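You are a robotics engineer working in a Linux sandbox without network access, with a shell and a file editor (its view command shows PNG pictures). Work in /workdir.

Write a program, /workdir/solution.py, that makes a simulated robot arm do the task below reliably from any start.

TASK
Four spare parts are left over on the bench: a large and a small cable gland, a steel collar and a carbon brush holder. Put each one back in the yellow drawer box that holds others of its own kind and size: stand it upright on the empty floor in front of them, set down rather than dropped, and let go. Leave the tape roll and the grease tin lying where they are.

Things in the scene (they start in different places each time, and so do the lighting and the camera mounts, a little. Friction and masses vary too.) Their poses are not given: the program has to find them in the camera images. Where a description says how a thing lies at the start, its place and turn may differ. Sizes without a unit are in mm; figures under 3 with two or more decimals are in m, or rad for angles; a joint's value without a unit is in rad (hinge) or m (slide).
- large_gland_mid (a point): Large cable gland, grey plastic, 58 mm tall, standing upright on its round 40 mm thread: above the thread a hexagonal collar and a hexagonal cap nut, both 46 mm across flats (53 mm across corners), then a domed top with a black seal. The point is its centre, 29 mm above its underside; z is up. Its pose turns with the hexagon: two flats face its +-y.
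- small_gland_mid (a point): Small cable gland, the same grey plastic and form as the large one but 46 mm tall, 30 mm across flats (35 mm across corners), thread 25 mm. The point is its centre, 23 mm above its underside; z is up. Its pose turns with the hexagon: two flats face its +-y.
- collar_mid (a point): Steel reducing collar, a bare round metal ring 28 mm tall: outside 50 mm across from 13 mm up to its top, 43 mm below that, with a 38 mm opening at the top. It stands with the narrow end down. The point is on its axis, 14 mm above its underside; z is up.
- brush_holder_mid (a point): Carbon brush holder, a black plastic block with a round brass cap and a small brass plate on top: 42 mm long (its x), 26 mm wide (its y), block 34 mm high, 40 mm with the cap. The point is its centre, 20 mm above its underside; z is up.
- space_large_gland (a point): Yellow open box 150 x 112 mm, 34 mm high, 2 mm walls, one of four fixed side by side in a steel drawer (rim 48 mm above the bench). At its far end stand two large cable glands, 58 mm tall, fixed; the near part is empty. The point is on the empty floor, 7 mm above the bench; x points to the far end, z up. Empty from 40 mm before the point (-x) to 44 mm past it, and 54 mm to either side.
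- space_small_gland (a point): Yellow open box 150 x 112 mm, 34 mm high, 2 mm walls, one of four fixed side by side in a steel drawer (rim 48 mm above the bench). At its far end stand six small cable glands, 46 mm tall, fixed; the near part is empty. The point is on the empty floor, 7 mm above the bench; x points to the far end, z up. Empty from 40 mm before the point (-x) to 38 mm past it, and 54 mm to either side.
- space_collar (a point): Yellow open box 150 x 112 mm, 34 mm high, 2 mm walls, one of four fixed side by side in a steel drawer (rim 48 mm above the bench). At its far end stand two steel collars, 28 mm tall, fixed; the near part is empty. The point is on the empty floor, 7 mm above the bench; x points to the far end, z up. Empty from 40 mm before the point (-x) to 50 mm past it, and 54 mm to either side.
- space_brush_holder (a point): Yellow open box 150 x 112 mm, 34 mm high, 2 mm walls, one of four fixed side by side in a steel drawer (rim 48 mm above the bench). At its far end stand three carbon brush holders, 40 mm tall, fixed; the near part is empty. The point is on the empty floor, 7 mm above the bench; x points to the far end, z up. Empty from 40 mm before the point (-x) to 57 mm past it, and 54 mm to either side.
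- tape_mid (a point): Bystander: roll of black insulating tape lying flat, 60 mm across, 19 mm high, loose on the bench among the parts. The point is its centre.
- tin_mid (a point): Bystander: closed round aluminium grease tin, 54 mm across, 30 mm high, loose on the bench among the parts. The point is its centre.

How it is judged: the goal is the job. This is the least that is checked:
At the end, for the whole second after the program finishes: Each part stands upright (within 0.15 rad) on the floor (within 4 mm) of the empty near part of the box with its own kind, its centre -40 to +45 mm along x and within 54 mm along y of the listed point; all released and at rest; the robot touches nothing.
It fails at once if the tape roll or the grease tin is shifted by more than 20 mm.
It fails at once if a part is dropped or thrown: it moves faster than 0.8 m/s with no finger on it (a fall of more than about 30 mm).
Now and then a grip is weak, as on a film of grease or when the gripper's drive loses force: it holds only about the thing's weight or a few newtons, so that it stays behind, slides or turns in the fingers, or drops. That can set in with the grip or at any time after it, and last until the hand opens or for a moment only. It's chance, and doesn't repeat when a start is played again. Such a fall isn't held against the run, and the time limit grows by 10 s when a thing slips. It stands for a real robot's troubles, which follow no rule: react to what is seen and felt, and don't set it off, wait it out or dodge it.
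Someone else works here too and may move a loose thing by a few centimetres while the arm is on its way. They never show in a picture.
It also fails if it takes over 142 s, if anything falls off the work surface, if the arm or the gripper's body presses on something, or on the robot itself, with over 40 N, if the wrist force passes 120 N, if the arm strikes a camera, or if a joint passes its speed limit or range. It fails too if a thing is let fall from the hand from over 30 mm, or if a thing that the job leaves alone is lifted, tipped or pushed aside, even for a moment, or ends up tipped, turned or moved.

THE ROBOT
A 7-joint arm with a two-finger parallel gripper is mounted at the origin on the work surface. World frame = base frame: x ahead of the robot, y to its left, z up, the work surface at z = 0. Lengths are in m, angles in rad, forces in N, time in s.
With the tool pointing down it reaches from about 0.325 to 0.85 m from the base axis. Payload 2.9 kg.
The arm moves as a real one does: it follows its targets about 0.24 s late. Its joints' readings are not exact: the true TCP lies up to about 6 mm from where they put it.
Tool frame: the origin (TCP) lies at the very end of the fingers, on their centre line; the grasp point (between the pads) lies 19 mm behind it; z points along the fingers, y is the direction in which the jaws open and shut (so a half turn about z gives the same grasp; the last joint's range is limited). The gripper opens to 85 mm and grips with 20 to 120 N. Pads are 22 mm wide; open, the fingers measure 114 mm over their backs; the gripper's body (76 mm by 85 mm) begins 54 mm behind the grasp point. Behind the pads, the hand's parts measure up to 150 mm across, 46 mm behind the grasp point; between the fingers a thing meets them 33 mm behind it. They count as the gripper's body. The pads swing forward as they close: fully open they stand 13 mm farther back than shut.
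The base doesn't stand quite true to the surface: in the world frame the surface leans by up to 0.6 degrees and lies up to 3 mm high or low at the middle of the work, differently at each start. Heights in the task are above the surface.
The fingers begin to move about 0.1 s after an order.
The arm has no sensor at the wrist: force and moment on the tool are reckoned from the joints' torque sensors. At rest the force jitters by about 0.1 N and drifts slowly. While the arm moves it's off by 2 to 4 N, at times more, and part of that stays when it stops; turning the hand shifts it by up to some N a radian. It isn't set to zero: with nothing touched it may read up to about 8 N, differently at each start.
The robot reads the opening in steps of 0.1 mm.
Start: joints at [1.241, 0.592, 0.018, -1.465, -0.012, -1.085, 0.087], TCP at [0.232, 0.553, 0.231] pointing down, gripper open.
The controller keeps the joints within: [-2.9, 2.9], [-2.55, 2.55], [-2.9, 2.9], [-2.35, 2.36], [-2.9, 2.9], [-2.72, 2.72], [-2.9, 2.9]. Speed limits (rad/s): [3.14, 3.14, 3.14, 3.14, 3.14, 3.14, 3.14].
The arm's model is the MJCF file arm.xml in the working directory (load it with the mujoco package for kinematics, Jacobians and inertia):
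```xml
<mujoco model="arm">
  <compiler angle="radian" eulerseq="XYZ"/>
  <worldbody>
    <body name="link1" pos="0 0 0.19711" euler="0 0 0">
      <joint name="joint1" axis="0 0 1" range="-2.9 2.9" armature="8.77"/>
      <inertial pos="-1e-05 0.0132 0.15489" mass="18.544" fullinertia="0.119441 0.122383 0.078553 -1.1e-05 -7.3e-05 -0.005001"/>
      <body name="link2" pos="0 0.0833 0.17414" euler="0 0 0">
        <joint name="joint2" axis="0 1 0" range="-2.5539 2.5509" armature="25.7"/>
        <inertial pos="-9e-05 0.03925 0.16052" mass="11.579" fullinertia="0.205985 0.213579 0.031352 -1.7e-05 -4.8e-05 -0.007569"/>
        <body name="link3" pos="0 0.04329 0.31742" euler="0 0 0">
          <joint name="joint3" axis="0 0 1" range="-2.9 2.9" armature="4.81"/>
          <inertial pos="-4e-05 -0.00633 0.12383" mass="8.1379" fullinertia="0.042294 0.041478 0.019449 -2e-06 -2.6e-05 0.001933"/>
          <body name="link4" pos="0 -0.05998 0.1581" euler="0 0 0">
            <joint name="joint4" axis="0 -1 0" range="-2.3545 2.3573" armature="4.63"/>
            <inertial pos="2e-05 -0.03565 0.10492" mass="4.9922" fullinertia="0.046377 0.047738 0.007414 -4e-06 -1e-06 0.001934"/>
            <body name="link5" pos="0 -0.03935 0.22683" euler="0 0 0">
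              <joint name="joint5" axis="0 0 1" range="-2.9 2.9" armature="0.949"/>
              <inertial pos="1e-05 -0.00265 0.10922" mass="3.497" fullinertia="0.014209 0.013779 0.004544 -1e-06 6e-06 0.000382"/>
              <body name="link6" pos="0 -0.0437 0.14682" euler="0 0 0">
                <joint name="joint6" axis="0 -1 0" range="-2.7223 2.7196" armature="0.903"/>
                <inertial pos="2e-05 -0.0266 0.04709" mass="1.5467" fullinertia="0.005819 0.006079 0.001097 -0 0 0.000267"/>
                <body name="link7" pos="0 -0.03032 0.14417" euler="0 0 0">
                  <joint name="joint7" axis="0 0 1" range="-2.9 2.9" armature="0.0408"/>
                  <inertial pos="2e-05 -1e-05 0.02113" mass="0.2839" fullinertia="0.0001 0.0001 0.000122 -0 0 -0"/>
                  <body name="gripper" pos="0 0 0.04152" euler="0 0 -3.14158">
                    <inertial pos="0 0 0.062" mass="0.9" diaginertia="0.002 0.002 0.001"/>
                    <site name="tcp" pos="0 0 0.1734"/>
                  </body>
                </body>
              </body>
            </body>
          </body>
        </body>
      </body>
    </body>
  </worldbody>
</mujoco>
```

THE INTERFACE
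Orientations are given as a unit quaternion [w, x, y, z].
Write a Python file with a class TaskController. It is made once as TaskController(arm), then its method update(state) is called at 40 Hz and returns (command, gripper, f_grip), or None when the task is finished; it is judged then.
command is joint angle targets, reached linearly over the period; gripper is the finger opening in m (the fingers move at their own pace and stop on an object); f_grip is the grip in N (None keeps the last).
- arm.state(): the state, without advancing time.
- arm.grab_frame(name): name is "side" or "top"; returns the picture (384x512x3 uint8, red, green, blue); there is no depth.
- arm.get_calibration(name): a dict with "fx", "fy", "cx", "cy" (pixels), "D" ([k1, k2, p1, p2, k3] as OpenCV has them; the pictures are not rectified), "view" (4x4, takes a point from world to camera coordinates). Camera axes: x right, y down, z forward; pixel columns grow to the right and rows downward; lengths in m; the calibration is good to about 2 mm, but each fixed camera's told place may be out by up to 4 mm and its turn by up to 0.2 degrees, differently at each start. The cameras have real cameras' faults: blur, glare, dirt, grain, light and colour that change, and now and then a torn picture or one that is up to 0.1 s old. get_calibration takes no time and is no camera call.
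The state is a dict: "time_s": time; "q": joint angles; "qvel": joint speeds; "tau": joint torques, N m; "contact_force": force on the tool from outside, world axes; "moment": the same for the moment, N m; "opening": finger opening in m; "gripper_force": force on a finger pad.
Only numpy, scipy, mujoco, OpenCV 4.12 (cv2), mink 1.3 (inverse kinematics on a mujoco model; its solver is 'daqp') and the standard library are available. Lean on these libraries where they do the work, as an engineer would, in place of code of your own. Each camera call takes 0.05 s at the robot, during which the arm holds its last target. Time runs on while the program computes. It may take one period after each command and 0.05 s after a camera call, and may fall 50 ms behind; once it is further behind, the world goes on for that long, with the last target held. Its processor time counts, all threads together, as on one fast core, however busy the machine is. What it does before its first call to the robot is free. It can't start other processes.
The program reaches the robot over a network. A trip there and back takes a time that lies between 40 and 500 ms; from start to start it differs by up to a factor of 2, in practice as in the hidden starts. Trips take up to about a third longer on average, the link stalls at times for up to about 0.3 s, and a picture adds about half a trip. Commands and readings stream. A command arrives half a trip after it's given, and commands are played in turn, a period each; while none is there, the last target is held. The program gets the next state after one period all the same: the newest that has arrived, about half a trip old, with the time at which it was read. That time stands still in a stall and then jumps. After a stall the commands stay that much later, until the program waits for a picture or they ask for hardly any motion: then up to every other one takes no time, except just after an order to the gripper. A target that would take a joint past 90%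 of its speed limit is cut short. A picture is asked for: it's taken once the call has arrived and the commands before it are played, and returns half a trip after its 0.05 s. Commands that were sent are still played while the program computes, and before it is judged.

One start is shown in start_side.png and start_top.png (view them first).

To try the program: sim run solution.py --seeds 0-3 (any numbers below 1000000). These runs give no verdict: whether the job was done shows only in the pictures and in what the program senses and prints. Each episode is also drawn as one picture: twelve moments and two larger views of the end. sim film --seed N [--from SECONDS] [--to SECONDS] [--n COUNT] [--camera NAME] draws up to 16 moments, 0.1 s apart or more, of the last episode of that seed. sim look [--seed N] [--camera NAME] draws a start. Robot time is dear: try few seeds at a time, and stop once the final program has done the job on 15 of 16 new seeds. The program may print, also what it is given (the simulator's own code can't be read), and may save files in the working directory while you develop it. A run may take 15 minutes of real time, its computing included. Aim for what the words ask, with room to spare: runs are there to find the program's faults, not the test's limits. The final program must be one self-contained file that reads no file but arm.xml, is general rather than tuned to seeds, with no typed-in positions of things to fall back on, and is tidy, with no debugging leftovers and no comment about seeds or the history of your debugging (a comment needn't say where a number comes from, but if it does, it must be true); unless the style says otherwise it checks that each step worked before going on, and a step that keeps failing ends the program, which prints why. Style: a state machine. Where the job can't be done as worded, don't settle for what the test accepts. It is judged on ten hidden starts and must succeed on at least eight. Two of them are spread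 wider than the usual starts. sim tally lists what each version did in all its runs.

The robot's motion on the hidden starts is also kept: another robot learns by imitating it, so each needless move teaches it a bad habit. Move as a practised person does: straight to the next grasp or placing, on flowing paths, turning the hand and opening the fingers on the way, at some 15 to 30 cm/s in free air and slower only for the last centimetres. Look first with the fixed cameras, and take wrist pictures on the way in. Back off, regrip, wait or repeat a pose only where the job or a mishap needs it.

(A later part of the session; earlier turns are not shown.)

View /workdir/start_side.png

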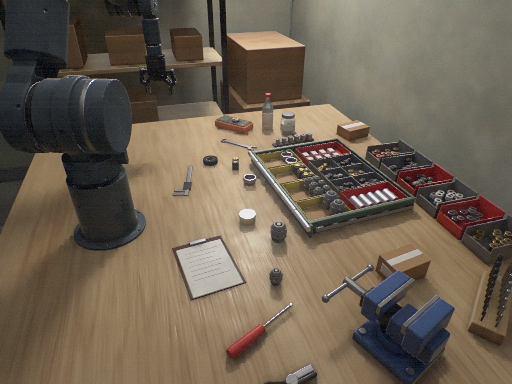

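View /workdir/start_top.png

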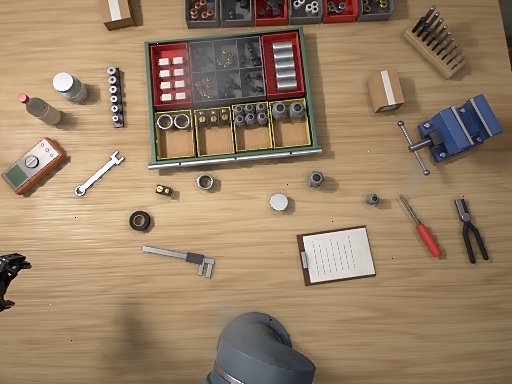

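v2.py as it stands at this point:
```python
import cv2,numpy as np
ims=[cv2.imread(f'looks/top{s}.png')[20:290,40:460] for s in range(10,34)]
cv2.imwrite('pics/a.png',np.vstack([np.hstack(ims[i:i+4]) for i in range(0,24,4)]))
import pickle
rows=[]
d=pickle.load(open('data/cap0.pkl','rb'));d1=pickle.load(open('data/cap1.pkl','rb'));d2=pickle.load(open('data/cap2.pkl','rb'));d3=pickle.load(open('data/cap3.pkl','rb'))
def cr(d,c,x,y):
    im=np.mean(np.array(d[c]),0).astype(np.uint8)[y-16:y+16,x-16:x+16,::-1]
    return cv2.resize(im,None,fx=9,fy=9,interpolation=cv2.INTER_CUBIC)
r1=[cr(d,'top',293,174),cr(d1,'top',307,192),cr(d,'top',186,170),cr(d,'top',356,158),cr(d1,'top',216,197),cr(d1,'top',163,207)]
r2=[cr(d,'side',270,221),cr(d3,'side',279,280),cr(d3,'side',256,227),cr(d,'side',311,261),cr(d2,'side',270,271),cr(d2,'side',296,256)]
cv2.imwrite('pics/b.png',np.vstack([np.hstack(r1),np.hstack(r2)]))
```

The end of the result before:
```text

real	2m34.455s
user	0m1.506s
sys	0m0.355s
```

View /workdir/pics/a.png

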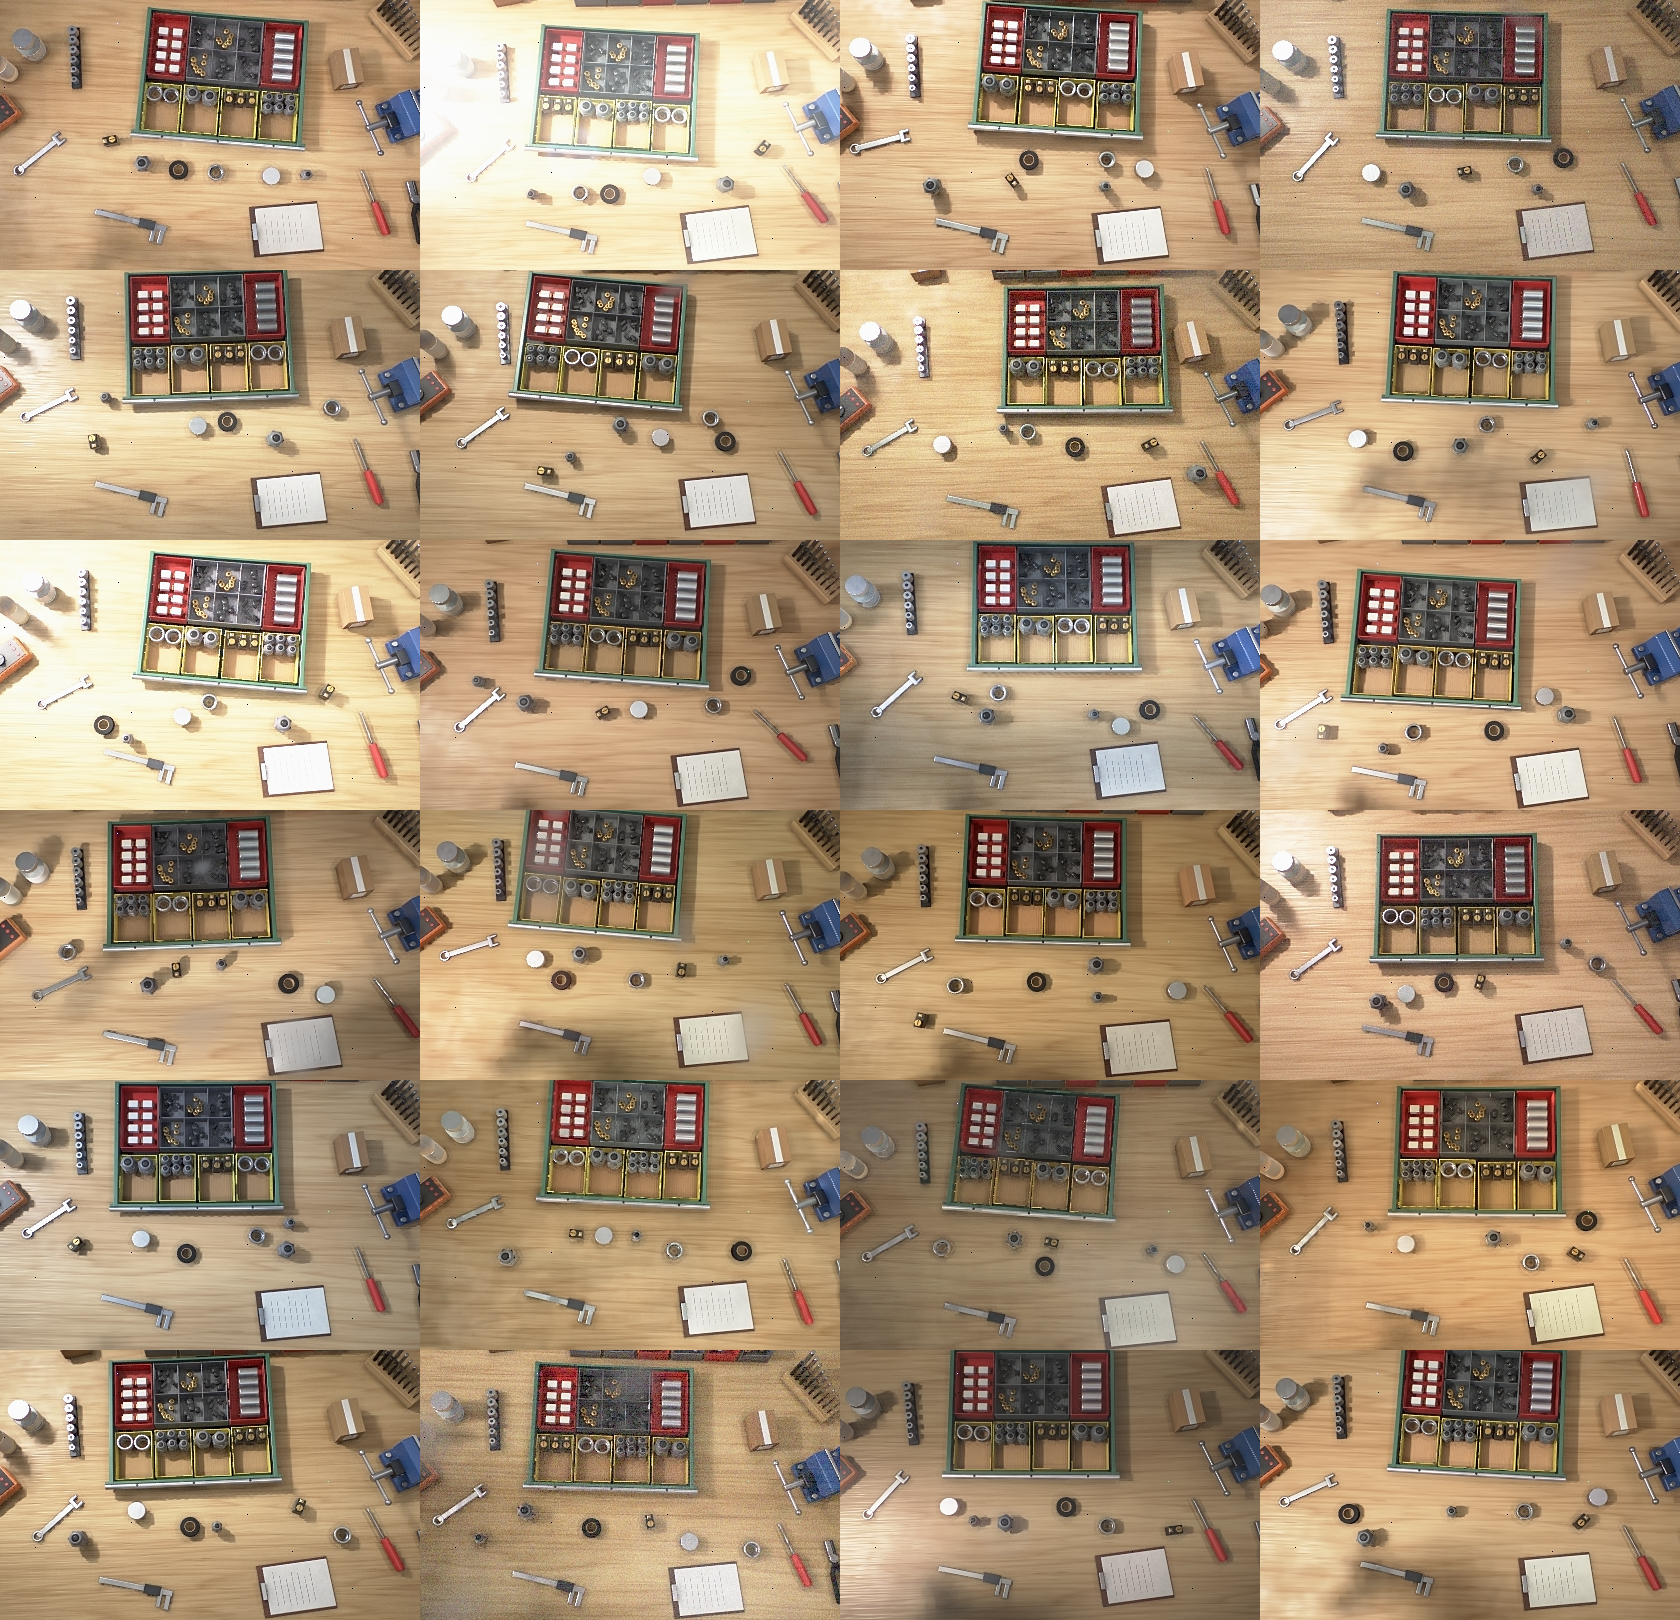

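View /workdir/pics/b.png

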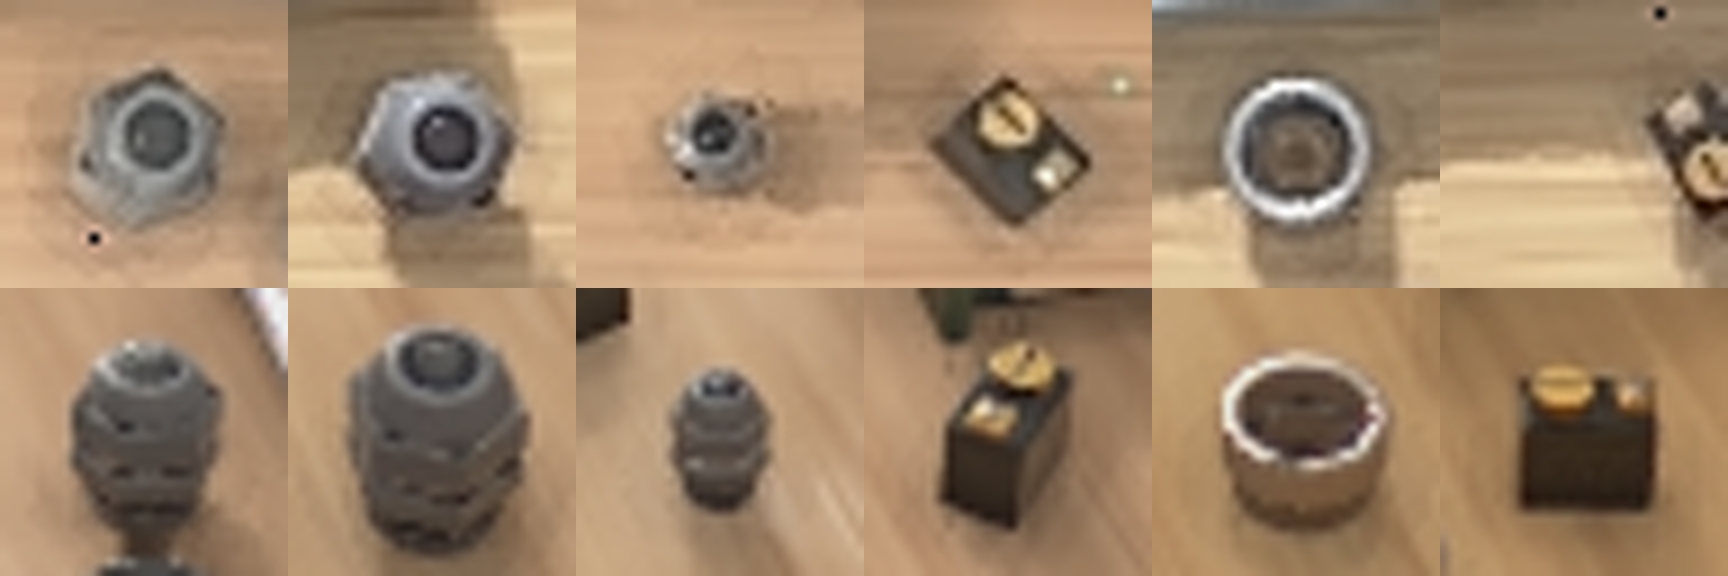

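```bash
cd /workdir; cat > v3.py <<'E'
import pickle,cv2,numpy as np
def proj(c,P):
    V=c['view'];K=np.array([[c['fx'],0,c['cx']],[0,c['fy'],c['cy']],[0,0,1]])
    return cv2.projectPoints(P.reshape(-1,3),cv2.Rodrigues(V[:3,:3])[0],V[:3,3],K,c['D'])[0].reshape(P.shape[:-1]+(2,)).astype(np.float32)
def rect(d,pose,z,xs,ys):
    X,Y=np.meshgrid(xs,ys,indexing='ij');c,s=np.cos(pose[2]),np.sin(pose[2])
    P=np.stack([pose[0]+c*X-s*Y,pose[1]+s*X+c*Y,z+0*X],-1)
    return cv2.remap(np.mean(d['top'],0).astype(np.float32),proj(d['cal']['top'],P),None,cv2.INTER_CUBIC)
out=[]
for n in range(6):
    d=pickle.load(open(f'data/cap{n}.pkl','rb'))
    xs=np.arange(.45,1.1,.001);ys=np.arange(-.4,.4,.001)
    r=rect(d,(0,0,0),.048,xs,ys)
    g=((r[...,1]-r[...,0])/(r.sum(-1)+30)>.045).astype(np.uint8)
    g=cv2.morphologyEx(g,cv2.MORPH_OPEN,np.ones((5,5)))
    k,l,st,_=cv2.connectedComponentsWithStats(g)
    pts=np.argwhere(np.isin(l,[i for i in range(1,k) if st[i,4]>800])).astype(np.float32)
    (a,b),wh,ang=cv2.minAreaRect(pts);ang=np.radians((ang+45)%90-45)
    pose=(.45+a*.001,-.4+b*.001,ang);print(pose,wh)
    out.append(rect(d,pose,.039,np.arange(.25,-.25,-.0005),np.arange(.3,-.3,-.0005)))
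m=np.clip(np.mean(out,0),0,255).astype(np.uint8)[...,::-1].copy()
for i in range(0,1200,100): cv2.line(m,(i,0),(i,12),(255,0,0));cv2.line(m,(0,i),(12,i),(255,0,0))
cv2.imwrite('pics/a.png',m)
yl=np.mean(out,0);yl=(yl[...,0]+yl[...,1])/2-yl[...,2]+2*(yl[...,1]-yl[...,0])
from scipy.signal import find_peaks
p=yl[700:790].mean(0);print('y',300-find_peaks(p,prominence=6)[0]/2)
p=yl[:,200:1000].mean(1);print('x',250-find_peaks(p,prominence=6)[0]/2)
E
python3 v3.py
```

View /workdir/pics/a.png

```text
(0.7773050231933594, -0.022564880371093776, np.float64(-0.081654250076538)) (517.19921875, 400.7362365722656)
(0.6102569122314453, 0.08991317749023436, np.float64(0.11635516417886481)) (260.7960205078125, 512.0724487304688)
(0.676466552734375, 0.08193572998046872, np.float64(0.012460414753019552)) (401.0810241699219, 515.1095581054688)
(0.7521091003417969, -0.06397201538085939, np.float64(-0.07130746976741664)) (513.4775390625, 401.7621765136719)
(0.730175537109375, 0.0033273620605468457, np.float64(-0.03949308106922105)) (516.7030639648438, 401.0395812988281)
(0.7658564147949218, 0.042346435546875005, np.float64(-0.07067843111793992)) (509.55645751953125, 396.070556640625)
y [ 250.   114.     7.5   -4.5 -112.5 -122.  -230.5 -246.5]
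x [ 202.5  133.5   95.    48.5   15.5  -36.5 -190.5]
```

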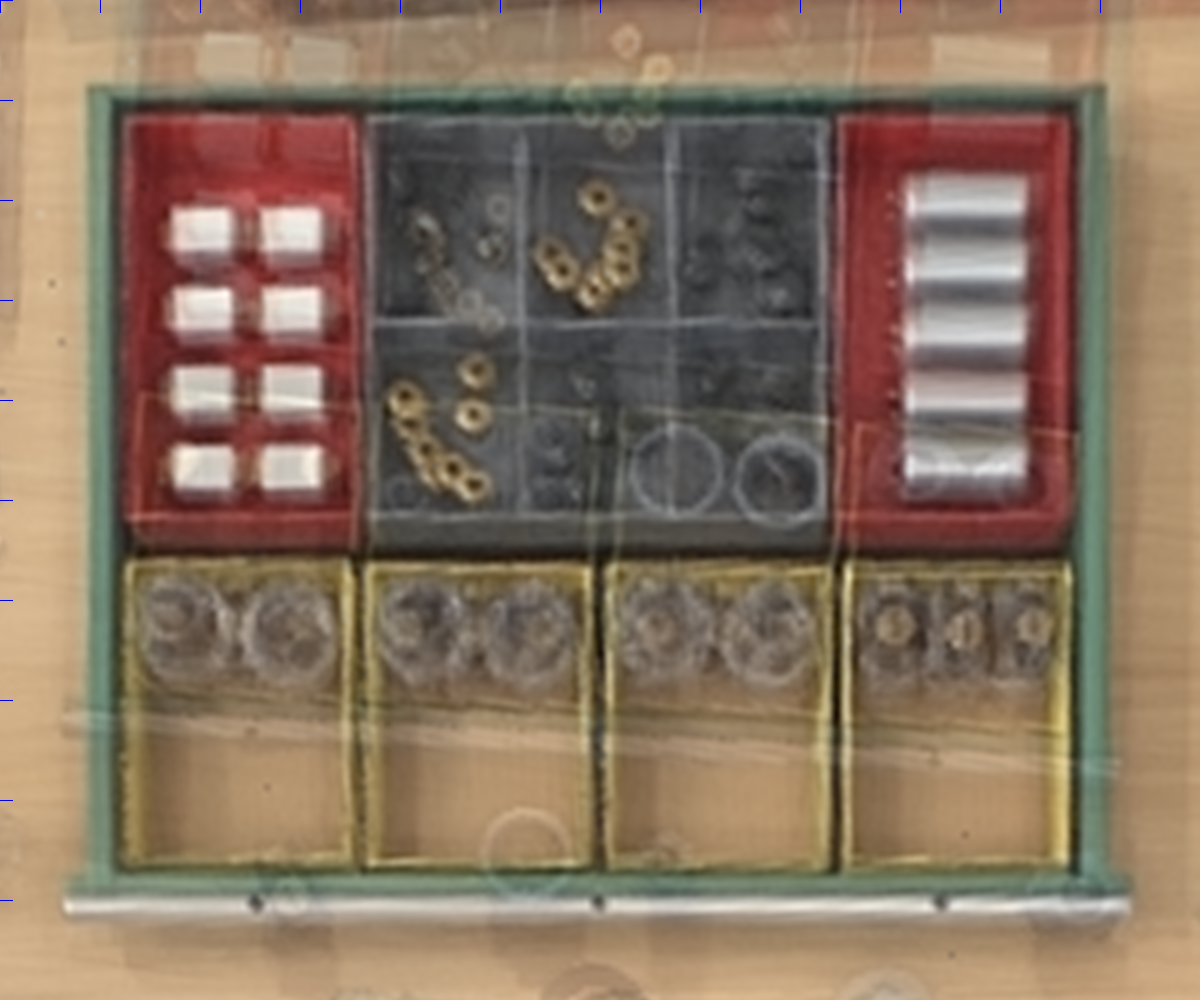

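```bash
cd /workdir; cat > vis.py <<'E'
import itertools
from dataclasses import dataclass, replace

import cv2
import mink
import mujoco
import numpy as np
from scipy.optimize import linear_sum_assignment
from scipy.spatial.transform import Rotation, Slerp

cv2.setNumThreads(1)

# ---------------------------------------------------------------- models of things

# A surface's look is (lightness, greyness), with the wood of the bench at (0, 0).
GREY, GREY_SIDE, SEAL = (-0.35, 1.0), (-0.6, 0.7), (-0.9, 0.9)
BLACK, BRASS = (-1.1, 0.7), (0.0, -0.3)
STEEL, STEEL_SIDE, BORE = (0.2, 1.0), (-0.3, 0.3), (-0.55, 0.3)
CARD = (-0.45, 0.0)


def ring(radius, z, n=16, x=0.0):
    a = 2 * np.pi * np.arange(n) / n
    return np.c_[x + radius * np.cos(a), radius * np.sin(a), np.full(n, z)]


def oblong(length, width, z, x=0.0):
    return np.array([[x + i * length / 2, j * width / 2, z]
                     for i, j in ((1, 1), (-1, 1), (-1, -1), (1, -1))])


def gland(height, flats, thread):
    corner = flats / np.sqrt(3)
    return [(ring(thread / 2, 0), ring(thread / 2, 0.48 * height), GREY_SIDE, GREY_SIDE),
            (ring(corner, 0.22 * height, 6), ring(corner, 0.36 * height, 6), GREY_SIDE, GREY),
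            (ring(corner, 0.48 * height, 6), ring(corner, 0.78 * height, 6), GREY_SIDE, GREY),
            (ring(0.47 * flats, 0.78 * height), ring(0.33 * flats, height), GREY, GREY),
            (ring(0.25 * flats, height), ring(0.25 * flats, height), SEAL, SEAL)]


@dataclass(frozen=True)
class Kind:
    name: str
    height: float
    width: float       # across the faces that are gripped
    radius: float      # of the footprint
    period: float      # turn after which it looks the same, 0 if round
    solids: list       # (lower outline, upper outline, look of the side, look of the top)


LARGE = Kind("large gland", 0.058, 0.046, 0.027, np.pi / 3, gland(0.058, 0.046, 0.040))
SMALL = Kind("small gland", 0.046, 0.030, 0.018, np.pi / 3, gland(0.046, 0.030, 0.025))
COLLAR = Kind("collar", 0.028, 0.050, 0.025, 0, [
    (ring(0.0215, 0), ring(0.0215, 0.013), STEEL_SIDE, STEEL),
    (ring(0.025, 0.013), ring(0.025, 0.028), STEEL_SIDE, STEEL),
    (ring(0.019, 0.028), ring(0.019, 0.028), BORE, BORE)])
HOLDER = Kind("brush holder", 0.040, 0.026, 0.025, 2 * np.pi, [
    (oblong(0.042, 0.026, 0), oblong(0.042, 0.026, 0.034), BLACK, BLACK),
    (oblong(0.010, 0.012, 0.034, 0.013), oblong(0.010, 0.012, 0.036, 0.013), BRASS, BRASS),
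    (ring(0.010, 0.034, x=-0.007), ring(0.010, 0.040, x=-0.007), BRASS, BRASS)])
TAPE = Kind("tape roll", 0.019, 0.060, 0.030, 0, [
    (ring(0.030, 0), ring(0.030, 0.019), BLACK, BLACK),
    (ring(0.016, 0.019), ring(0.016, 0.019), CARD, CARD)])
TIN = Kind("grease tin", 0.030, 0.054, 0.027, 0, [
    (ring(0.027, 0), ring(0.027, 0.030), STEEL_SIDE, STEEL)])
PARTS = (LARGE, SMALL, COLLAR, HOLDER)
KINDS = PARTS + (TAPE, TIN)


def turn_z(angle):
    c, s = np.cos(angle), np.sin(angle)
    return np.array([[c, -s, 0], [s, c, 0], [0, 0, 1]])


@dataclass(frozen=True, eq=False)
class Thing:
    kind: Kind
    centre: np.ndarray
    yaw: float = 0.0
    lean: np.ndarray = None     # attitude before the yaw, None when upright
    score: float = 0.0

    @property
    def attitude(self):
        return turn_z(self.yaw) if self.lean is None else turn_z(self.yaw) @ self.lean

    def to_world(self, points):
        return (points - [0, 0, self.kind.height / 2]) @ self.attitude.T + self.centre


def standing(kind, xy, yaw=0.0, floor=0.0):
    return Thing(kind, np.array([xy[0], xy[1], floor + kind.height / 2]), yaw)


# ---------------------------------------------------------------- vision

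class Camera:
    def __init__(self, calibration):
        c = calibration
        self.focal, self.middle = np.array([c["fx"], c["fy"]]), np.array([c["cx"], c["cy"]])
        self.distortion = np.asarray(c["D"], float)
        self.matrix = np.array([[c["fx"], 0, c["cx"]], [0, c["fy"], c["cy"]], [0, 0, 1]])
        self.rotation = np.asarray(c["view"])[:3, :3]
        self.place = -self.rotation.T @ np.asarray(c["view"])[:3, 3]

    def project(self, points):
        local = (np.reshape(points, (-1, 3)) - self.place) @ self.rotation.T
        pixels = cv2.projectPoints(local, np.zeros(3), np.zeros(3), self.matrix, self.distortion)[0]
        return pixels.reshape(np.shape(points)[:-1] + (2,))

    def on_plane(self, pixel, z):
        flat = cv2.undistortPoints(np.reshape(pixel, (1, 1, 2)).astype(float), self.matrix, self.distortion)
        ray = self.rotation.T @ np.append(flat.ravel(), 1)
        return self.place + ray * (z - self.place[2]) / ray[2]


def fill(canvas, pixels, value):
    cv2.fillConvexPoly(canvas, cv2.convexHull(np.rint(pixels * 16).astype(np.int32)), value, shift=4)


def render(camera, things, blur=0.6):
    """The expected look of things: (patch, weight of each pixel, top left pixel)."""
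    zoom, margin = 4, 4
    faces = []
    for thing in things:
        from_above = thing.attitude[:, 2] @ (camera.place - thing.centre) > 0
        for lower, upper, side, top in thing.kind.solids[::1 if from_above else -1]:
            faces.append((thing.to_world(np.vstack([lower, upper])), side, top if from_above else None))
    pixels = camera.project(np.vstack([f[0] for f in faces]))
    corner = np.floor(pixels.min(0)).astype(int) - margin
    width, height = np.ceil(pixels.max(0)).astype(int) + margin + 1 - corner
    canvas = np.zeros((height * zoom, width * zoom, 3), np.float32)
    pixels = (pixels - corner + 0.5) * zoom - 0.5
    for points, side, top in faces:
        outline, pixels = pixels[:len(points)], pixels[len(points):]
        fill(canvas, outline, side + (1,))
        if top:
            fill(canvas, outline[len(points) // 2:], top + (1,))
    patch = cv2.GaussianBlur(cv2.resize(canvas, (width, height), interpolation=cv2.INTER_AREA), (0, 0), blur)
    weight = np.minimum(6 * cv2.GaussianBlur(patch[..., 2], (0, 0), 1.8), 1)
    return patch[..., :2], weight, corner


def correlate(image, kernel):
    return cv2.matchTemplate(image, kernel, cv2.TM_CCORR)


def peak(scores):
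    """Best score and its (column, row), to a fraction of a pixel."""
    _, best, _, (u, v) = cv2.minMaxLoc(scores)
    place = np.array([u, v], float)
    for axis, (line, i) in enumerate(((scores[v], u), (scores[:, u], v))):
        if 0 < i < len(line) - 1:
            curve = 2 * line[i] - line[i - 1] - line[i + 1] + 1e-9
            step = (line[i + 1] - line[i - 1]) / (2 * curve)
            place[axis] += step
            best += min(curve * step ** 2 / 2, 0.03)
    return best, place


class Picture:
    PAD = 80

    def __init__(self, camera, frames, hidden=None):
        self.camera = camera
        rgb = np.mean(frames, axis=0, dtype=np.float32) if len(frames) > 1 else frames[0].astype(np.float32)
        self.rgb = rgb
        red, green, blue = cv2.split(rgb)
        light = np.log((red + green + blue) / 3 + 40)
        warm = (red + green) / 2
        grey = cv2.GaussianBlur((blue - 0.7 * red - 0.3 * green) / (blue + warm + 30), (0, 0), 0.5) * GREY_GAIN
        pad = lambda a: cv2.copyMakeBorder(a, *[self.PAD] * 4, cv2.BORDER_CONSTANT, value=0)
        self.visible = pad(np.ones_like(light) if hidden is None else 1 - hidden)
        self.channels = [pad(light - 5), pad(grey)]

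    def scores(self, model, reach):
        """Agreement of a rendered model with the picture for shifts up to reach = (columns, rows)."""
        patch, weight, corner = model
        u, v = corner - reach + self.PAD
        window = np.s_[max(v, 0):v + weight.shape[0] + 2 * reach[1], max(u, 0):u + weight.shape[1] + 2 * reach[0]]
        visible = self.visible[window]
        count = correlate(visible, weight) + 1e-3
        total = 0
        for k, channel in enumerate(self.channels):
            seen, want = channel[window] * visible, np.ascontiguousarray(patch[..., k])
            mean_seen, mean_want = correlate(seen, weight) / count, correlate(visible, weight * want) / count
            spread_seen = correlate(seen * seen, weight) / count - mean_seen ** 2
            spread_want = correlate(visible, weight * want * want) / count - mean_want ** 2
            shared = correlate(seen, weight * want) / count - mean_seen * mean_want
            total = total + shared / np.sqrt((np.abs(spread_seen) + FLOOR[k] ** 2) * (np.abs(spread_want) + 0.003))
        share = count / weight.sum()
        return (total / 2 * np.clip((share - 0.3) / 0.3, 0, 1)).astype(np.float32)

    def slide(self, thing, reach):
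        """The thing shifted level to where it agrees best with the picture."""
        reach = np.broadcast_to(reach, 2)
        score, place = peak(self.scores(render(self.camera, [thing]), reach))
        centre = self.camera.on_plane(self.camera.project(thing.centre) + place - reach, thing.centre[2])
        return replace(thing, centre=centre, score=score)

    def fit(self, thing, reach, fine=True):
        period = thing.kind.period if thing.lean is None else 2 * np.pi
        if not period:
            best = self.slide(thing, reach)
            return self.slide(best, 1) if fine else best
        count = 12 if period > np.pi else 3
        step = period / count
        best = max((self.slide(replace(thing, yaw=thing.yaw + i * step), reach) for i in range(count)), key=lambda t: t.score)
        if fine:
            step = min(step / 2, 0.2)
            trio = [self.slide(replace(best, yaw=best.yaw + i * step), 2) for i in (-1, 0, 1)]
            a, b, c = (t.score for t in trio)
            shift = np.clip((c - a) / (2 * max(2 * b - a - c, 1e-6)), -1.5, 1.5)
            best = self.slide(replace(trio[1], yaw=best.yaw + shift * step), 1)
        return best

GREY_GAIN=4.0
FLOOR=(0.05,0.08)

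BOX_YS = (0.18, 0.06, -0.06, -0.18)
BOX_FLOOR, BOX_RIM, DRAWER_RIM = 0.007, 0.039, 0.048
DRAWER_EXTENT = (-0.103, 0.310, 0.266)
STOCK = {"large gland": [(0.043, y) for y in (-0.026, 0.026)],
         "small gland": [(x, y) for x in (0.054, 0.022) for y in (-0.034, 0, 0.034)],
         "collar": [(0.045, y) for y in (-0.026, 0.026)],
         "brush holder": [(0.049, y) for y in (-0.034, 0, 0.034)]}


class Drawer:
    """Its frame lies at the middle of the row of yellow boxes, x toward their far end."""

    def __init__(self, top):
        self.origin, self.yaw = np.array([0.62, 0.0, 0.0]), 0.0
        self.align(top, 0.006, 0.21, np.arange(-0.36, 0.37, 0.04))
        self.align(top, 0.002, 0.014, np.arange(-0.03, 0.031, 0.01))

    def to_world(self, points):
        return np.asarray(points) @ turn_z(self.yaw).T + self.origin

    def to_local(self, points):
        return (np.asarray(points) - self.origin) @ turn_z(self.yaw)

    @staticmethod
    def tints(rgb):
        red, green, blue = cv2.split(rgb)
        total = red + green + blue + 60
        return cv2.merge([2 * (green - red) / total, (green - blue) / total, 0.12 * np.log(total)])

    @classmethod
    def plan(cls, cell):
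        """The drawer's front part from above, centred on its origin, rows along x."""
        wood, green, dark, yellow = (200, 160, 110), (85, 135, 100), (55, 55, 45), (190, 170, 70)
        canvas = np.full((300, 600, 3), wood, np.float32)

        def paint(x0, x1, y0, y1, colour):
            canvas[150 + x0:150 + x1, 300 + y0:300 + y1] = colour
        paint(-89, 150, -255, 255, green)
        paint(-99, -89, -266, 266, (200, 200, 200))
        paint(-79, 150, -243, 243, dark)
        paint(84, 150, -118, 118, (75, 78, 80))
        for y in (-179, 179):
            paint(84, 150, y - 58, y + 58, (155, 45, 50))
        for y in (round(1000 * y) for y in BOX_YS):
            paint(-75, 75, y - 56, y + 56, yellow)
            paint(-71, 71, y - 52, y + 52, (175, 135, 90))
            paint(18, 68, y - 50, y + 50, (110, 100, 90))
        small = cv2.resize(canvas, None, fx=0.001 / cell, fy=0.001 / cell, interpolation=cv2.INTER_AREA)
        return cls.tints(cv2.GaussianBlur(small, (0, 0), 0.002 / cell))

    def align(self, top, cell, reach, turns):
        plan, extra = self.plan(cell), round(reach / cell)
        rows, columns = np.array(plan.shape[:2]) + 2 * extra
        xs, ys = ((np.arange(n) - (n - 1) / 2) * cell for n in (rows, columns))
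        grid = np.stack(np.broadcast_arrays(xs[:, None], ys, BOX_RIM + 0.003), -1)
        coarse = cv2.resize(grid, (30, 20))
        pixels = cv2.resize(top.camera.project(self.to_world(coarse)), (columns, rows))
        pixels = top.camera.project(self.to_world(grid))
        flat = self.tints(cv2.remap(top.rgb, pixels.astype(np.float32), None, cv2.INTER_LINEAR, borderMode=cv2.BORDER_REPLICATE))
        middle = ((columns - 1) / 2, (rows - 1) / 2)

        def attempt(turn):
            warp = cv2.getRotationMatrix2D(middle, -np.degrees(turn), 1)
            turned = cv2.warpAffine(flat, warp, (int(columns), int(rows)), borderMode=cv2.BORDER_REPLICATE)
            return peak(cv2.matchTemplate(turned, plan, cv2.TM_CCOEFF_NORMED))
        _, (index, _) = peak(np.array([[attempt(turn)[0] for turn in turns]], np.float32))
        turn = np.interp(index, np.arange(len(turns)), turns)
        self.score, place = attempt(turn)
        self.yaw += turn
        self.origin = self.to_world([*((place[::-1] - extra) * cell), 0])

    def covers(self, point, margin=0.0):
        x, y, _ = self.to_local(point).T
        near, far, half = DRAWER_EXTENT
        return (x > near - margin) & (x < far + margin) & (np.abs(y) < half + margin)

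    def stock(self, kind, box_y):
        return [standing(kind, self.to_world([x, box_y + y, 0]), self.yaw, BOX_FLOOR) for x, y in STOCK[kind.name]]

    def read_contents(self, top):
        table = np.array([[top.scores(render(top.camera, self.stock(kind, y)), np.array([2, 2])).max()
                           for y in BOX_YS] for kind in PARTS])
        ranked = sorted(itertools.permutations(range(4)), key=lambda order: -table[range(4), order].sum())
        self.box_y = {kind.name: BOX_YS[i] for kind, i in zip(PARTS, ranked[0])}
        self.table=table
        return table[range(4), ranked[0]].sum() - table[range(4), ranked[1]].sum()


def within_reach(point):
    return 0.33 < np.hypot(point[0], point[1]) < 0.80 and point[0] > 0.25 and abs(point[1]) < 0.5


def find_things(top, side, drawer):
    spots = []
    for kind in KINDS:
        found = []
        for y in (-0.3, 0.0, 0.3):
            probe = standing(kind, (0.52, y))
            reach = np.array([56, 66])
            yaws = np.arange(0, 2 * np.pi, np.pi / 4) if kind is HOLDER else [0]
            scores = np.max([top.scores(render(top.camera, [replace(probe, yaw=a)]), reach) for a in yaws], axis=0)
            tops = (scores == cv2.dilate(scores, np.ones((11, 11)))) & (scores > 0.3)
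            for v, u in np.argwhere(tops):
                point = top.camera.on_plane(top.camera.project(probe.centre) + [u, v] - reach, probe.centre[2])
                if within_reach(point) and not drawer.covers(point):
                    found.append((scores[v, u], point))
        kept = []
        for _, point in sorted(found, key=lambda f: -f[0]):
            if len(kept) < 3 and all(np.linalg.norm(point[:2] - p[:2]) > 0.025 for p in kept):
                kept.append(point)
        options = [top.fit(standing(kind, p), 3, fine=False) for p in kept]
        if side: options = [replace(t, score=t.score + 0.5 * side.slide(t, 3).score) for t in options]
        spots.append(options)
    def apart(things):
        return all(np.linalg.norm(a.centre[:2] - b.centre[:2]) > 0.035 for a, b in itertools.combinations(things, 2))
    for choice in sorted(itertools.product(*spots), key=lambda c: -sum(t.score for t in c)):
        if apart(choice):
            return [top.fit(t, 2) for t in choice],spots
E
cat > t1.py <<'E'
from vis import *
import pickle,time,sys,glob
def tile(top,things,dr):
    im=cv2.resize(top.rgb[60:270,70:440,::-1].astype(np.uint8),None,fx=1.3,fy=1.3,interpolation=cv2.INTER_CUBIC)
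    f=lambda p:tuple(np.rint((top.camera.project(np.array(p))-[70,60]+.5)*1.3-.5).astype(int).tolist())
    for t in things:
        cv2.putText(im,t.kind.name[:2]+'%d'%(t.score*100),tuple(np.add(f(t.centre),(-15,28)).tolist()),0,.45,(255,0,0));cv2.line(im,f(t.centre),f(t.centre+.03*t.attitude[:,0]),(0,0,255))
    for k,y in dr.box_y.items():
        p=f(dr.to_world([-.03,y,.007]));cv2.circle(im,p,2,(0,0,255));cv2.putText(im,k[:2],(p[0]-8,p[1]+14),0,.45,(255,0,0))
    return im
cal=pickle.load(open('data/cap3.pkl','rb'))['cal']['top']
items=[(f'c{n}',pickle.load(open(f'data/cap{n}.pkl','rb'))) for n in range(6)]+[(s,{'cal':{'top':cal},'top':[cv2.imread(f'looks/top{s}.png')[...,::-1]]}) for s in range(10,58)]
ims=[]
for n,d in items:
    t0=time.process_time()
    top=Picture(Camera(d['cal']['top']),d['top'][:1]);side=Picture(Camera(d['cal']['side']),d['side'][:1]) if 'side' in d else None
    dr=Drawer(top);t1=time.process_time();m=dr.read_contents(top);th,sp=find_things(top,side,dr)
    print(n,'%.2f %.2f'%(t1-t0,time.process_time()-t1),'dr %.2f m %.2f'%(dr.score,m),dr.origin[:2].round(3),round(dr.yaw,3),' '.join('%.2f/%.2f'%(t.score,max([0]+[o.score for o in s if np.linalg.norm(o.centre-t.centre)>.02])) for t,s in zip(th,sp)))
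    if side:
        for t in th:
            s=side.fit(t,4);print('    ',t.kind.name,t.centre.round(3),'%.2f'%s.score,((s.centre-t.centre)*1000).round(1),round(t.yaw%(t.kind.period or 1),2),round(s.yaw%(t.kind.period or 1),2))
    ims.append(tile(top,th,dr))
ims+=[ims[0]*0]*2
for k in range(2): cv2.imwrite(f'pics/a{k}.png',np.vstack([np.hstack(ims[i:i+4]) for i in range(28*k,28*k+28,4)]))
E
OMP_NUM_THREADS=1 python3 t1.py
```

```text
c0 0.13 0.38 dr 0.78 m 0.23 [ 0.666 -0.013] -0.078 0.73/0.84 0.75/0.82 0.64/0.65 0.54/0.57 0.81/0.47 0.83/0.54
     large gland [ 0.5   -0.142  0.029] 0.74 [-4.2  1.2  0. ] 0.93 0.99
     small gland [0.517 0.181 0.023] 0.79 [-4.3  2.3  0. ] 0.09 0.36
     collar [0.411 0.226 0.014] 0.65 [-3.2  4.   0. ] 0.0 0.0
     brush holder [ 0.551 -0.333  0.02 ] 0.59 [-6.  -1.5  0. ] 3.92 3.91
     tape roll [ 0.474 -0.222  0.01 ] 0.79 [-4.1 -1.3  0. ] 0.0 0.0
     grease tin [0.412 0.078 0.015] 0.79 [-3.8  0.8  0. ] 0.0 0.0
c1 0.13 0.37 dr 0.78 m 0.10 [0.58  0.085] 0.074 0.69/0.70 0.63/0.84 0.70/0.68 0.36/0.47 0.59/0.00 0.68/0.63
     large gland [ 0.441 -0.17   0.029] 0.73 [  2.3 -11.5   0. ] 0.61 0.52
     small gland [0.434 0.036 0.023] 0.64 [  2.9 -13.4   0. ] 0.09 0.17
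     collar [0.431 0.106 0.014] 0.55 [  3.5 -13.9   0. ] 0.0 0.0
     brush holder [0.549 0.426 0.02 ] 0.40 [-14.9 -36.9   0. ] 5.16 2.98
     tape roll [0.352 0.064 0.01 ] 0.76 [  4.  -11.3   0. ] 0.0 0.0
     grease tin [ 0.422 -0.315  0.015] 0.81 [  2.6 -11.    0. ] 0.0 0.0
c2 0.12 0.40 dr 0.78 m 0.22 [0.567 0.082] 0.012 0.72/0.82 0.78/0.87 0.68/0.67 0.41/0.64 0.63/0.50 0.80/0.47
     large gland [0.504 0.395 0.029] 0.40 [-0.1 -5.9 -0. ] 0.01 0.1
     small gland [0.416 0.203 0.023] 0.75 [ -1.8 -11.    0. ] 0.78 0.29
     collar [ 0.415 -0.325  0.014] 0.78 [-2.6 -5.   0. ] 0.0 0.0
     brush holder [ 0.451 -0.436  0.02 ] 0.28 [-11.6   8.5  -0. ] 3.83 4.13
     tape roll [0.405 0.072 0.01 ] 0.74 [-1.4 -8.3  0. ] 0.0 0.0
     grease tin [ 0.419 -0.064  0.015] 0.82 [-2.1 -8.8  0. ] 0.0 0.0
Traceback (most recent call last):
  File "/workdir/t1.py", line 17, in <module>
    dr=Drawer(top);t1=time.process_time();m=dr.read_contents(top);th,sp=find_things(top,side,dr)
                                                                  ^^^^^
TypeError: cannot unpack non-iterable NoneType object
```

```bash
cd /workdir; cat > t2.py <<'E'
from vis import *
import pickle
rows=[]
for n in range(6):
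    d=pickle.load(open(f'data/cap{n}.pkl','rb'));r=[]
    for c,b in(('top',np.s_[95:245,100:400]),('side',np.s_[140:290,190:340])):
        p=Picture(Camera(d['cal'][c]),d[c][:1])
        for ch in p.channels:
            a=ch[80:-80,80:-80][b];r.append(np.clip(128+(a-np.median(a))*110,0,255))
    rows.append(np.hstack(r))
cv2.imwrite('pics/a.png',cv2.resize(np.vstack(rows),None,fx=2,fy=2,interpolation=cv2.INTER_CUBIC))
E
python3 t2.py
```

View /workdir/pics/a.png

```text
[ WARN:0@0.316] global loadsave.cpp:1063 imwrite_ Unsupported depth image for selected encoder is fallbacked to CV_8U.
```

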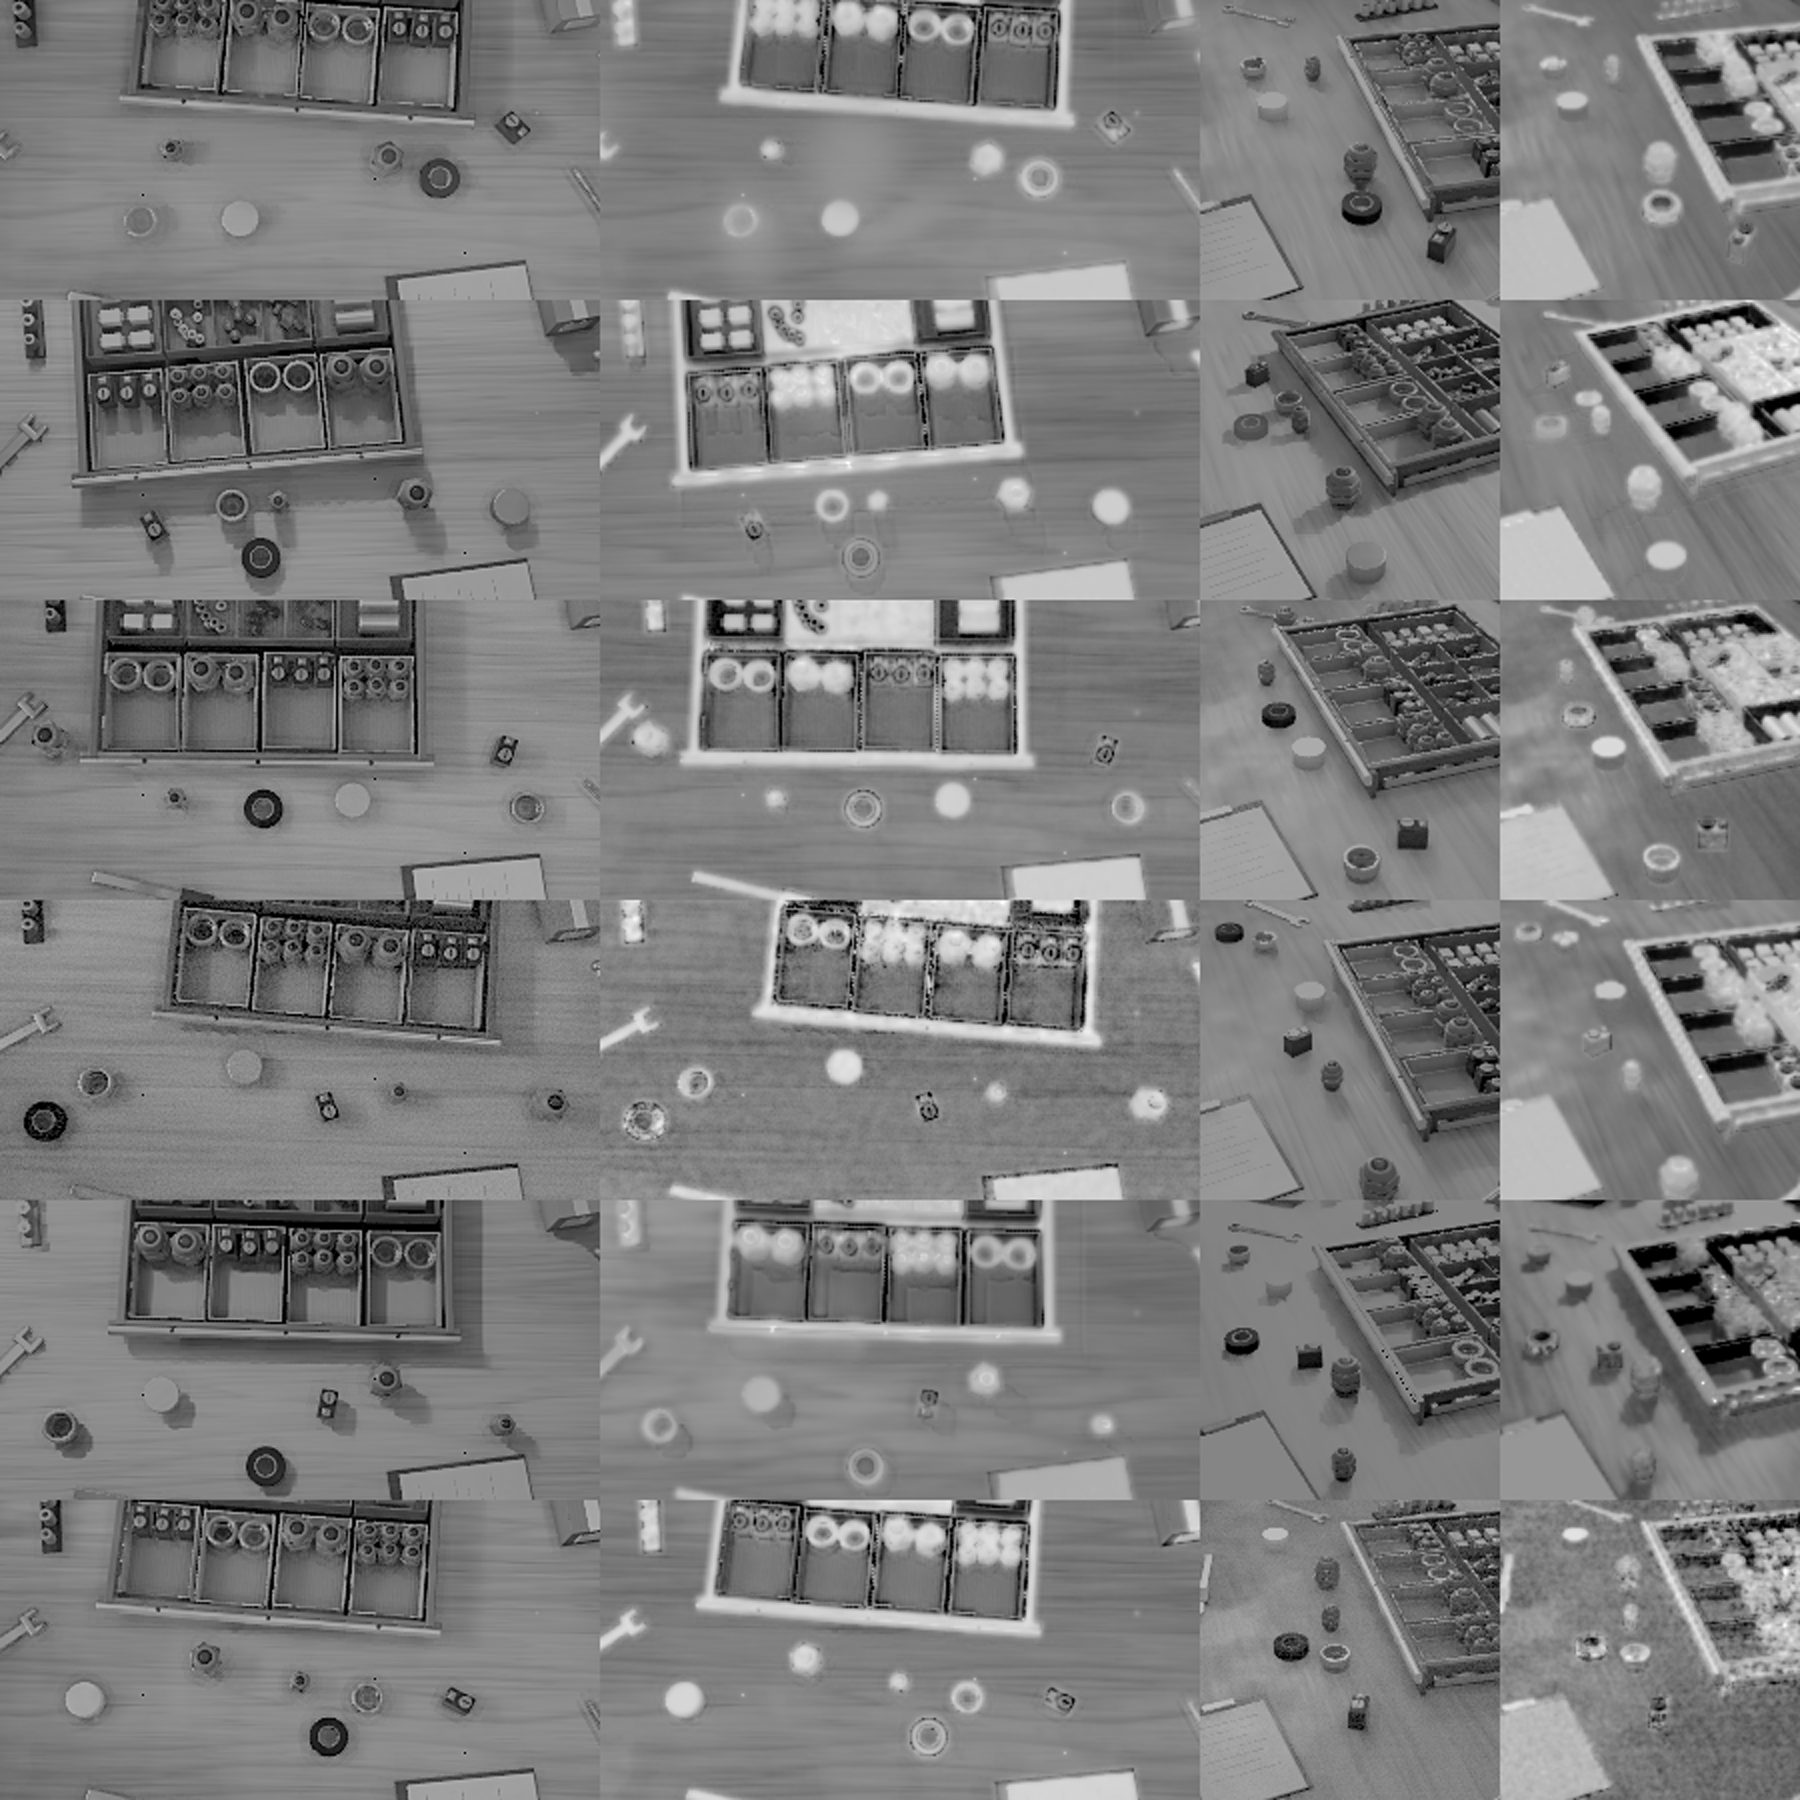

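```bash
cd /workdir; python3 - <<'E'
s=open('vis.py').read()
s=s.replace('''    solids: list  ''','''    by_colour: float   # share of colour, against lightness, in recognising it
    solids: list  ''')
s=s.replace('np.pi / 3, gland','np.pi / 3, 0.45, gland').replace('0.025, 0, [','0.025, 0, 0.45, [').replace('2 * np.pi, [','2 * np.pi, 0.1, [').replace('0.030, 0, [','0.030, 0, 0.15, [').replace('0.027, 0, [','0.027, 0, 0.75, [')
s=s.replace('''    patch = cv2.GaussianBlur(cv2.resize(canvas, (width, height), interpolation=cv2.INTER_AREA), (0, 0), blur)
    weight = np.minimum(6 * cv2.GaussianBlur(patch[..., 2], (0, 0), 1.8), 1)
    return patch[..., :2], weight, corner''','''    light, grey, cover = cv2.split(cv2.resize(canvas, (width, height), interpolation=cv2.INTER_AREA))
    weight = np.minimum(10 * blur(cover, 2.0), 1)
    return (blur(light, 0.5), blur(grey, 1.2)), weight, corner, things[0].kind.by_colour''')
s=s.replace('things, blur=0.6','things').replace('def fill(','''def blur(image, sigma):
    return cv2.GaussianBlur(image, (0, 0), sigma)


def fill(''').replace('zoom, margin = 4, 4','zoom, margin = 4, 4')
s=s.replace("cv2.GaussianBlur((blue - 0.7 * red - 0.3 * green) / (blue + warm + 30), (0, 0), 0.5) * GREY_GAIN","4 * blur(blue - 0.7 * red - 0.3 * green, 0.5) / blur(blue + warm + 30, 1.3)")
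s=s.replace("patch, weight, corner = model","patch, weight, corner, by_colour = model").replace("np.ascontiguousarray(patch[..., k])","patch[k]")
s=s.replace("total = total + shared","total = total + (1 - by_colour, by_colour)[k] * shared").replace("total / 2 *","total *")
open('vis.py','w').write(s)
E
OMP_NUM_THREADS=1 python3 t1.py
```

```text
c0 0.12 0.38 dr 0.78 m 0.20 [ 0.666 -0.013] -0.078 0.74/0.89 0.79/0.83 0.65/0.75 0.77/0.68 0.84/0.64 0.88/0.91
     large gland [ 0.5   -0.142  0.029] 0.74 [-4.2  0.5  0. ] 0.97 0.98
     small gland [0.517 0.181 0.023] 0.81 [-4.   1.2  0. ] 0.11 0.2
     collar [0.41  0.226 0.014] 0.69 [-3.2  3.9  0. ] 0.0 0.0
     brush holder [ 0.55  -0.333  0.02 ] 0.71 [-4.6 -1.7  0. ] 3.94 3.92
     tape roll [ 0.474 -0.222  0.01 ] 0.77 [-4.3 -2.5  0. ] 0.0 0.0
     grease tin [0.412 0.078 0.015] 0.79 [-3.9  3.3  0. ] 0.0 0.0
c1 0.12 0.39 dr 0.78 m 0.07 [0.58  0.085] 0.074 0.70/0.74 0.64/0.85 0.73/0.77 0.66/0.62 0.82/0.55 0.81/0.98
     large gland [ 0.441 -0.17   0.029] 0.73 [  1.8 -12.2   0. ] 0.44 0.36
     small gland [0.434 0.036 0.023] 0.62 [  2.1 -14.5   0. ] 0.33 0.31
     collar [0.431 0.106 0.014] 0.56 [  3.5 -14.2   0. ] 0.0 0.0
     brush holder [0.403 0.225 0.02 ] 0.80 [  4.5 -10.2   0. ] 0.49 0.79
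     tape roll [0.352 0.064 0.01 ] 0.82 [  4.2 -11.7   0. ] 0.0 0.0
     grease tin [ 0.422 -0.314  0.015] 0.86 [  3.1 -11.   -0. ] 0.0 0.0
c2 0.11 0.37 dr 0.78 m 0.13 [0.567 0.082] 0.012 0.75/0.87 0.82/0.89 0.73/0.74 0.69/0.78 0.90/0.60 0.88/0.80
     large gland [0.503 0.395 0.029] 0.41 [ 1.5 -6.7 -0. ] 1.02 0.3
     small gland [0.416 0.203 0.023] 0.79 [ -2.  -12.3   0. ] 0.64 0.34
     collar [ 0.415 -0.324  0.014] 0.81 [-2.6 -5.3  0. ] 0.0 0.0
     brush holder [ 0.501 -0.294  0.02 ] 0.83 [-1.4 -2.1  0. ] 6.02 5.72
     tape roll [0.405 0.071 0.01 ] 0.86 [-1.7 -9.9  0. ] 0.0 0.0
     grease tin [ 0.42  -0.064  0.015] 0.83 [-1.7 -7.   0. ] 0.0 0.0
Traceback (most recent call last):
  File "/workdir/t1.py", line 17, in <module>
    dr=Drawer(top);t1=time.process_time();m=dr.read_contents(top);th,sp=find_things(top,side,dr)
                                                                  ^^^^^
TypeError: cannot unpack non-iterable NoneType object
```

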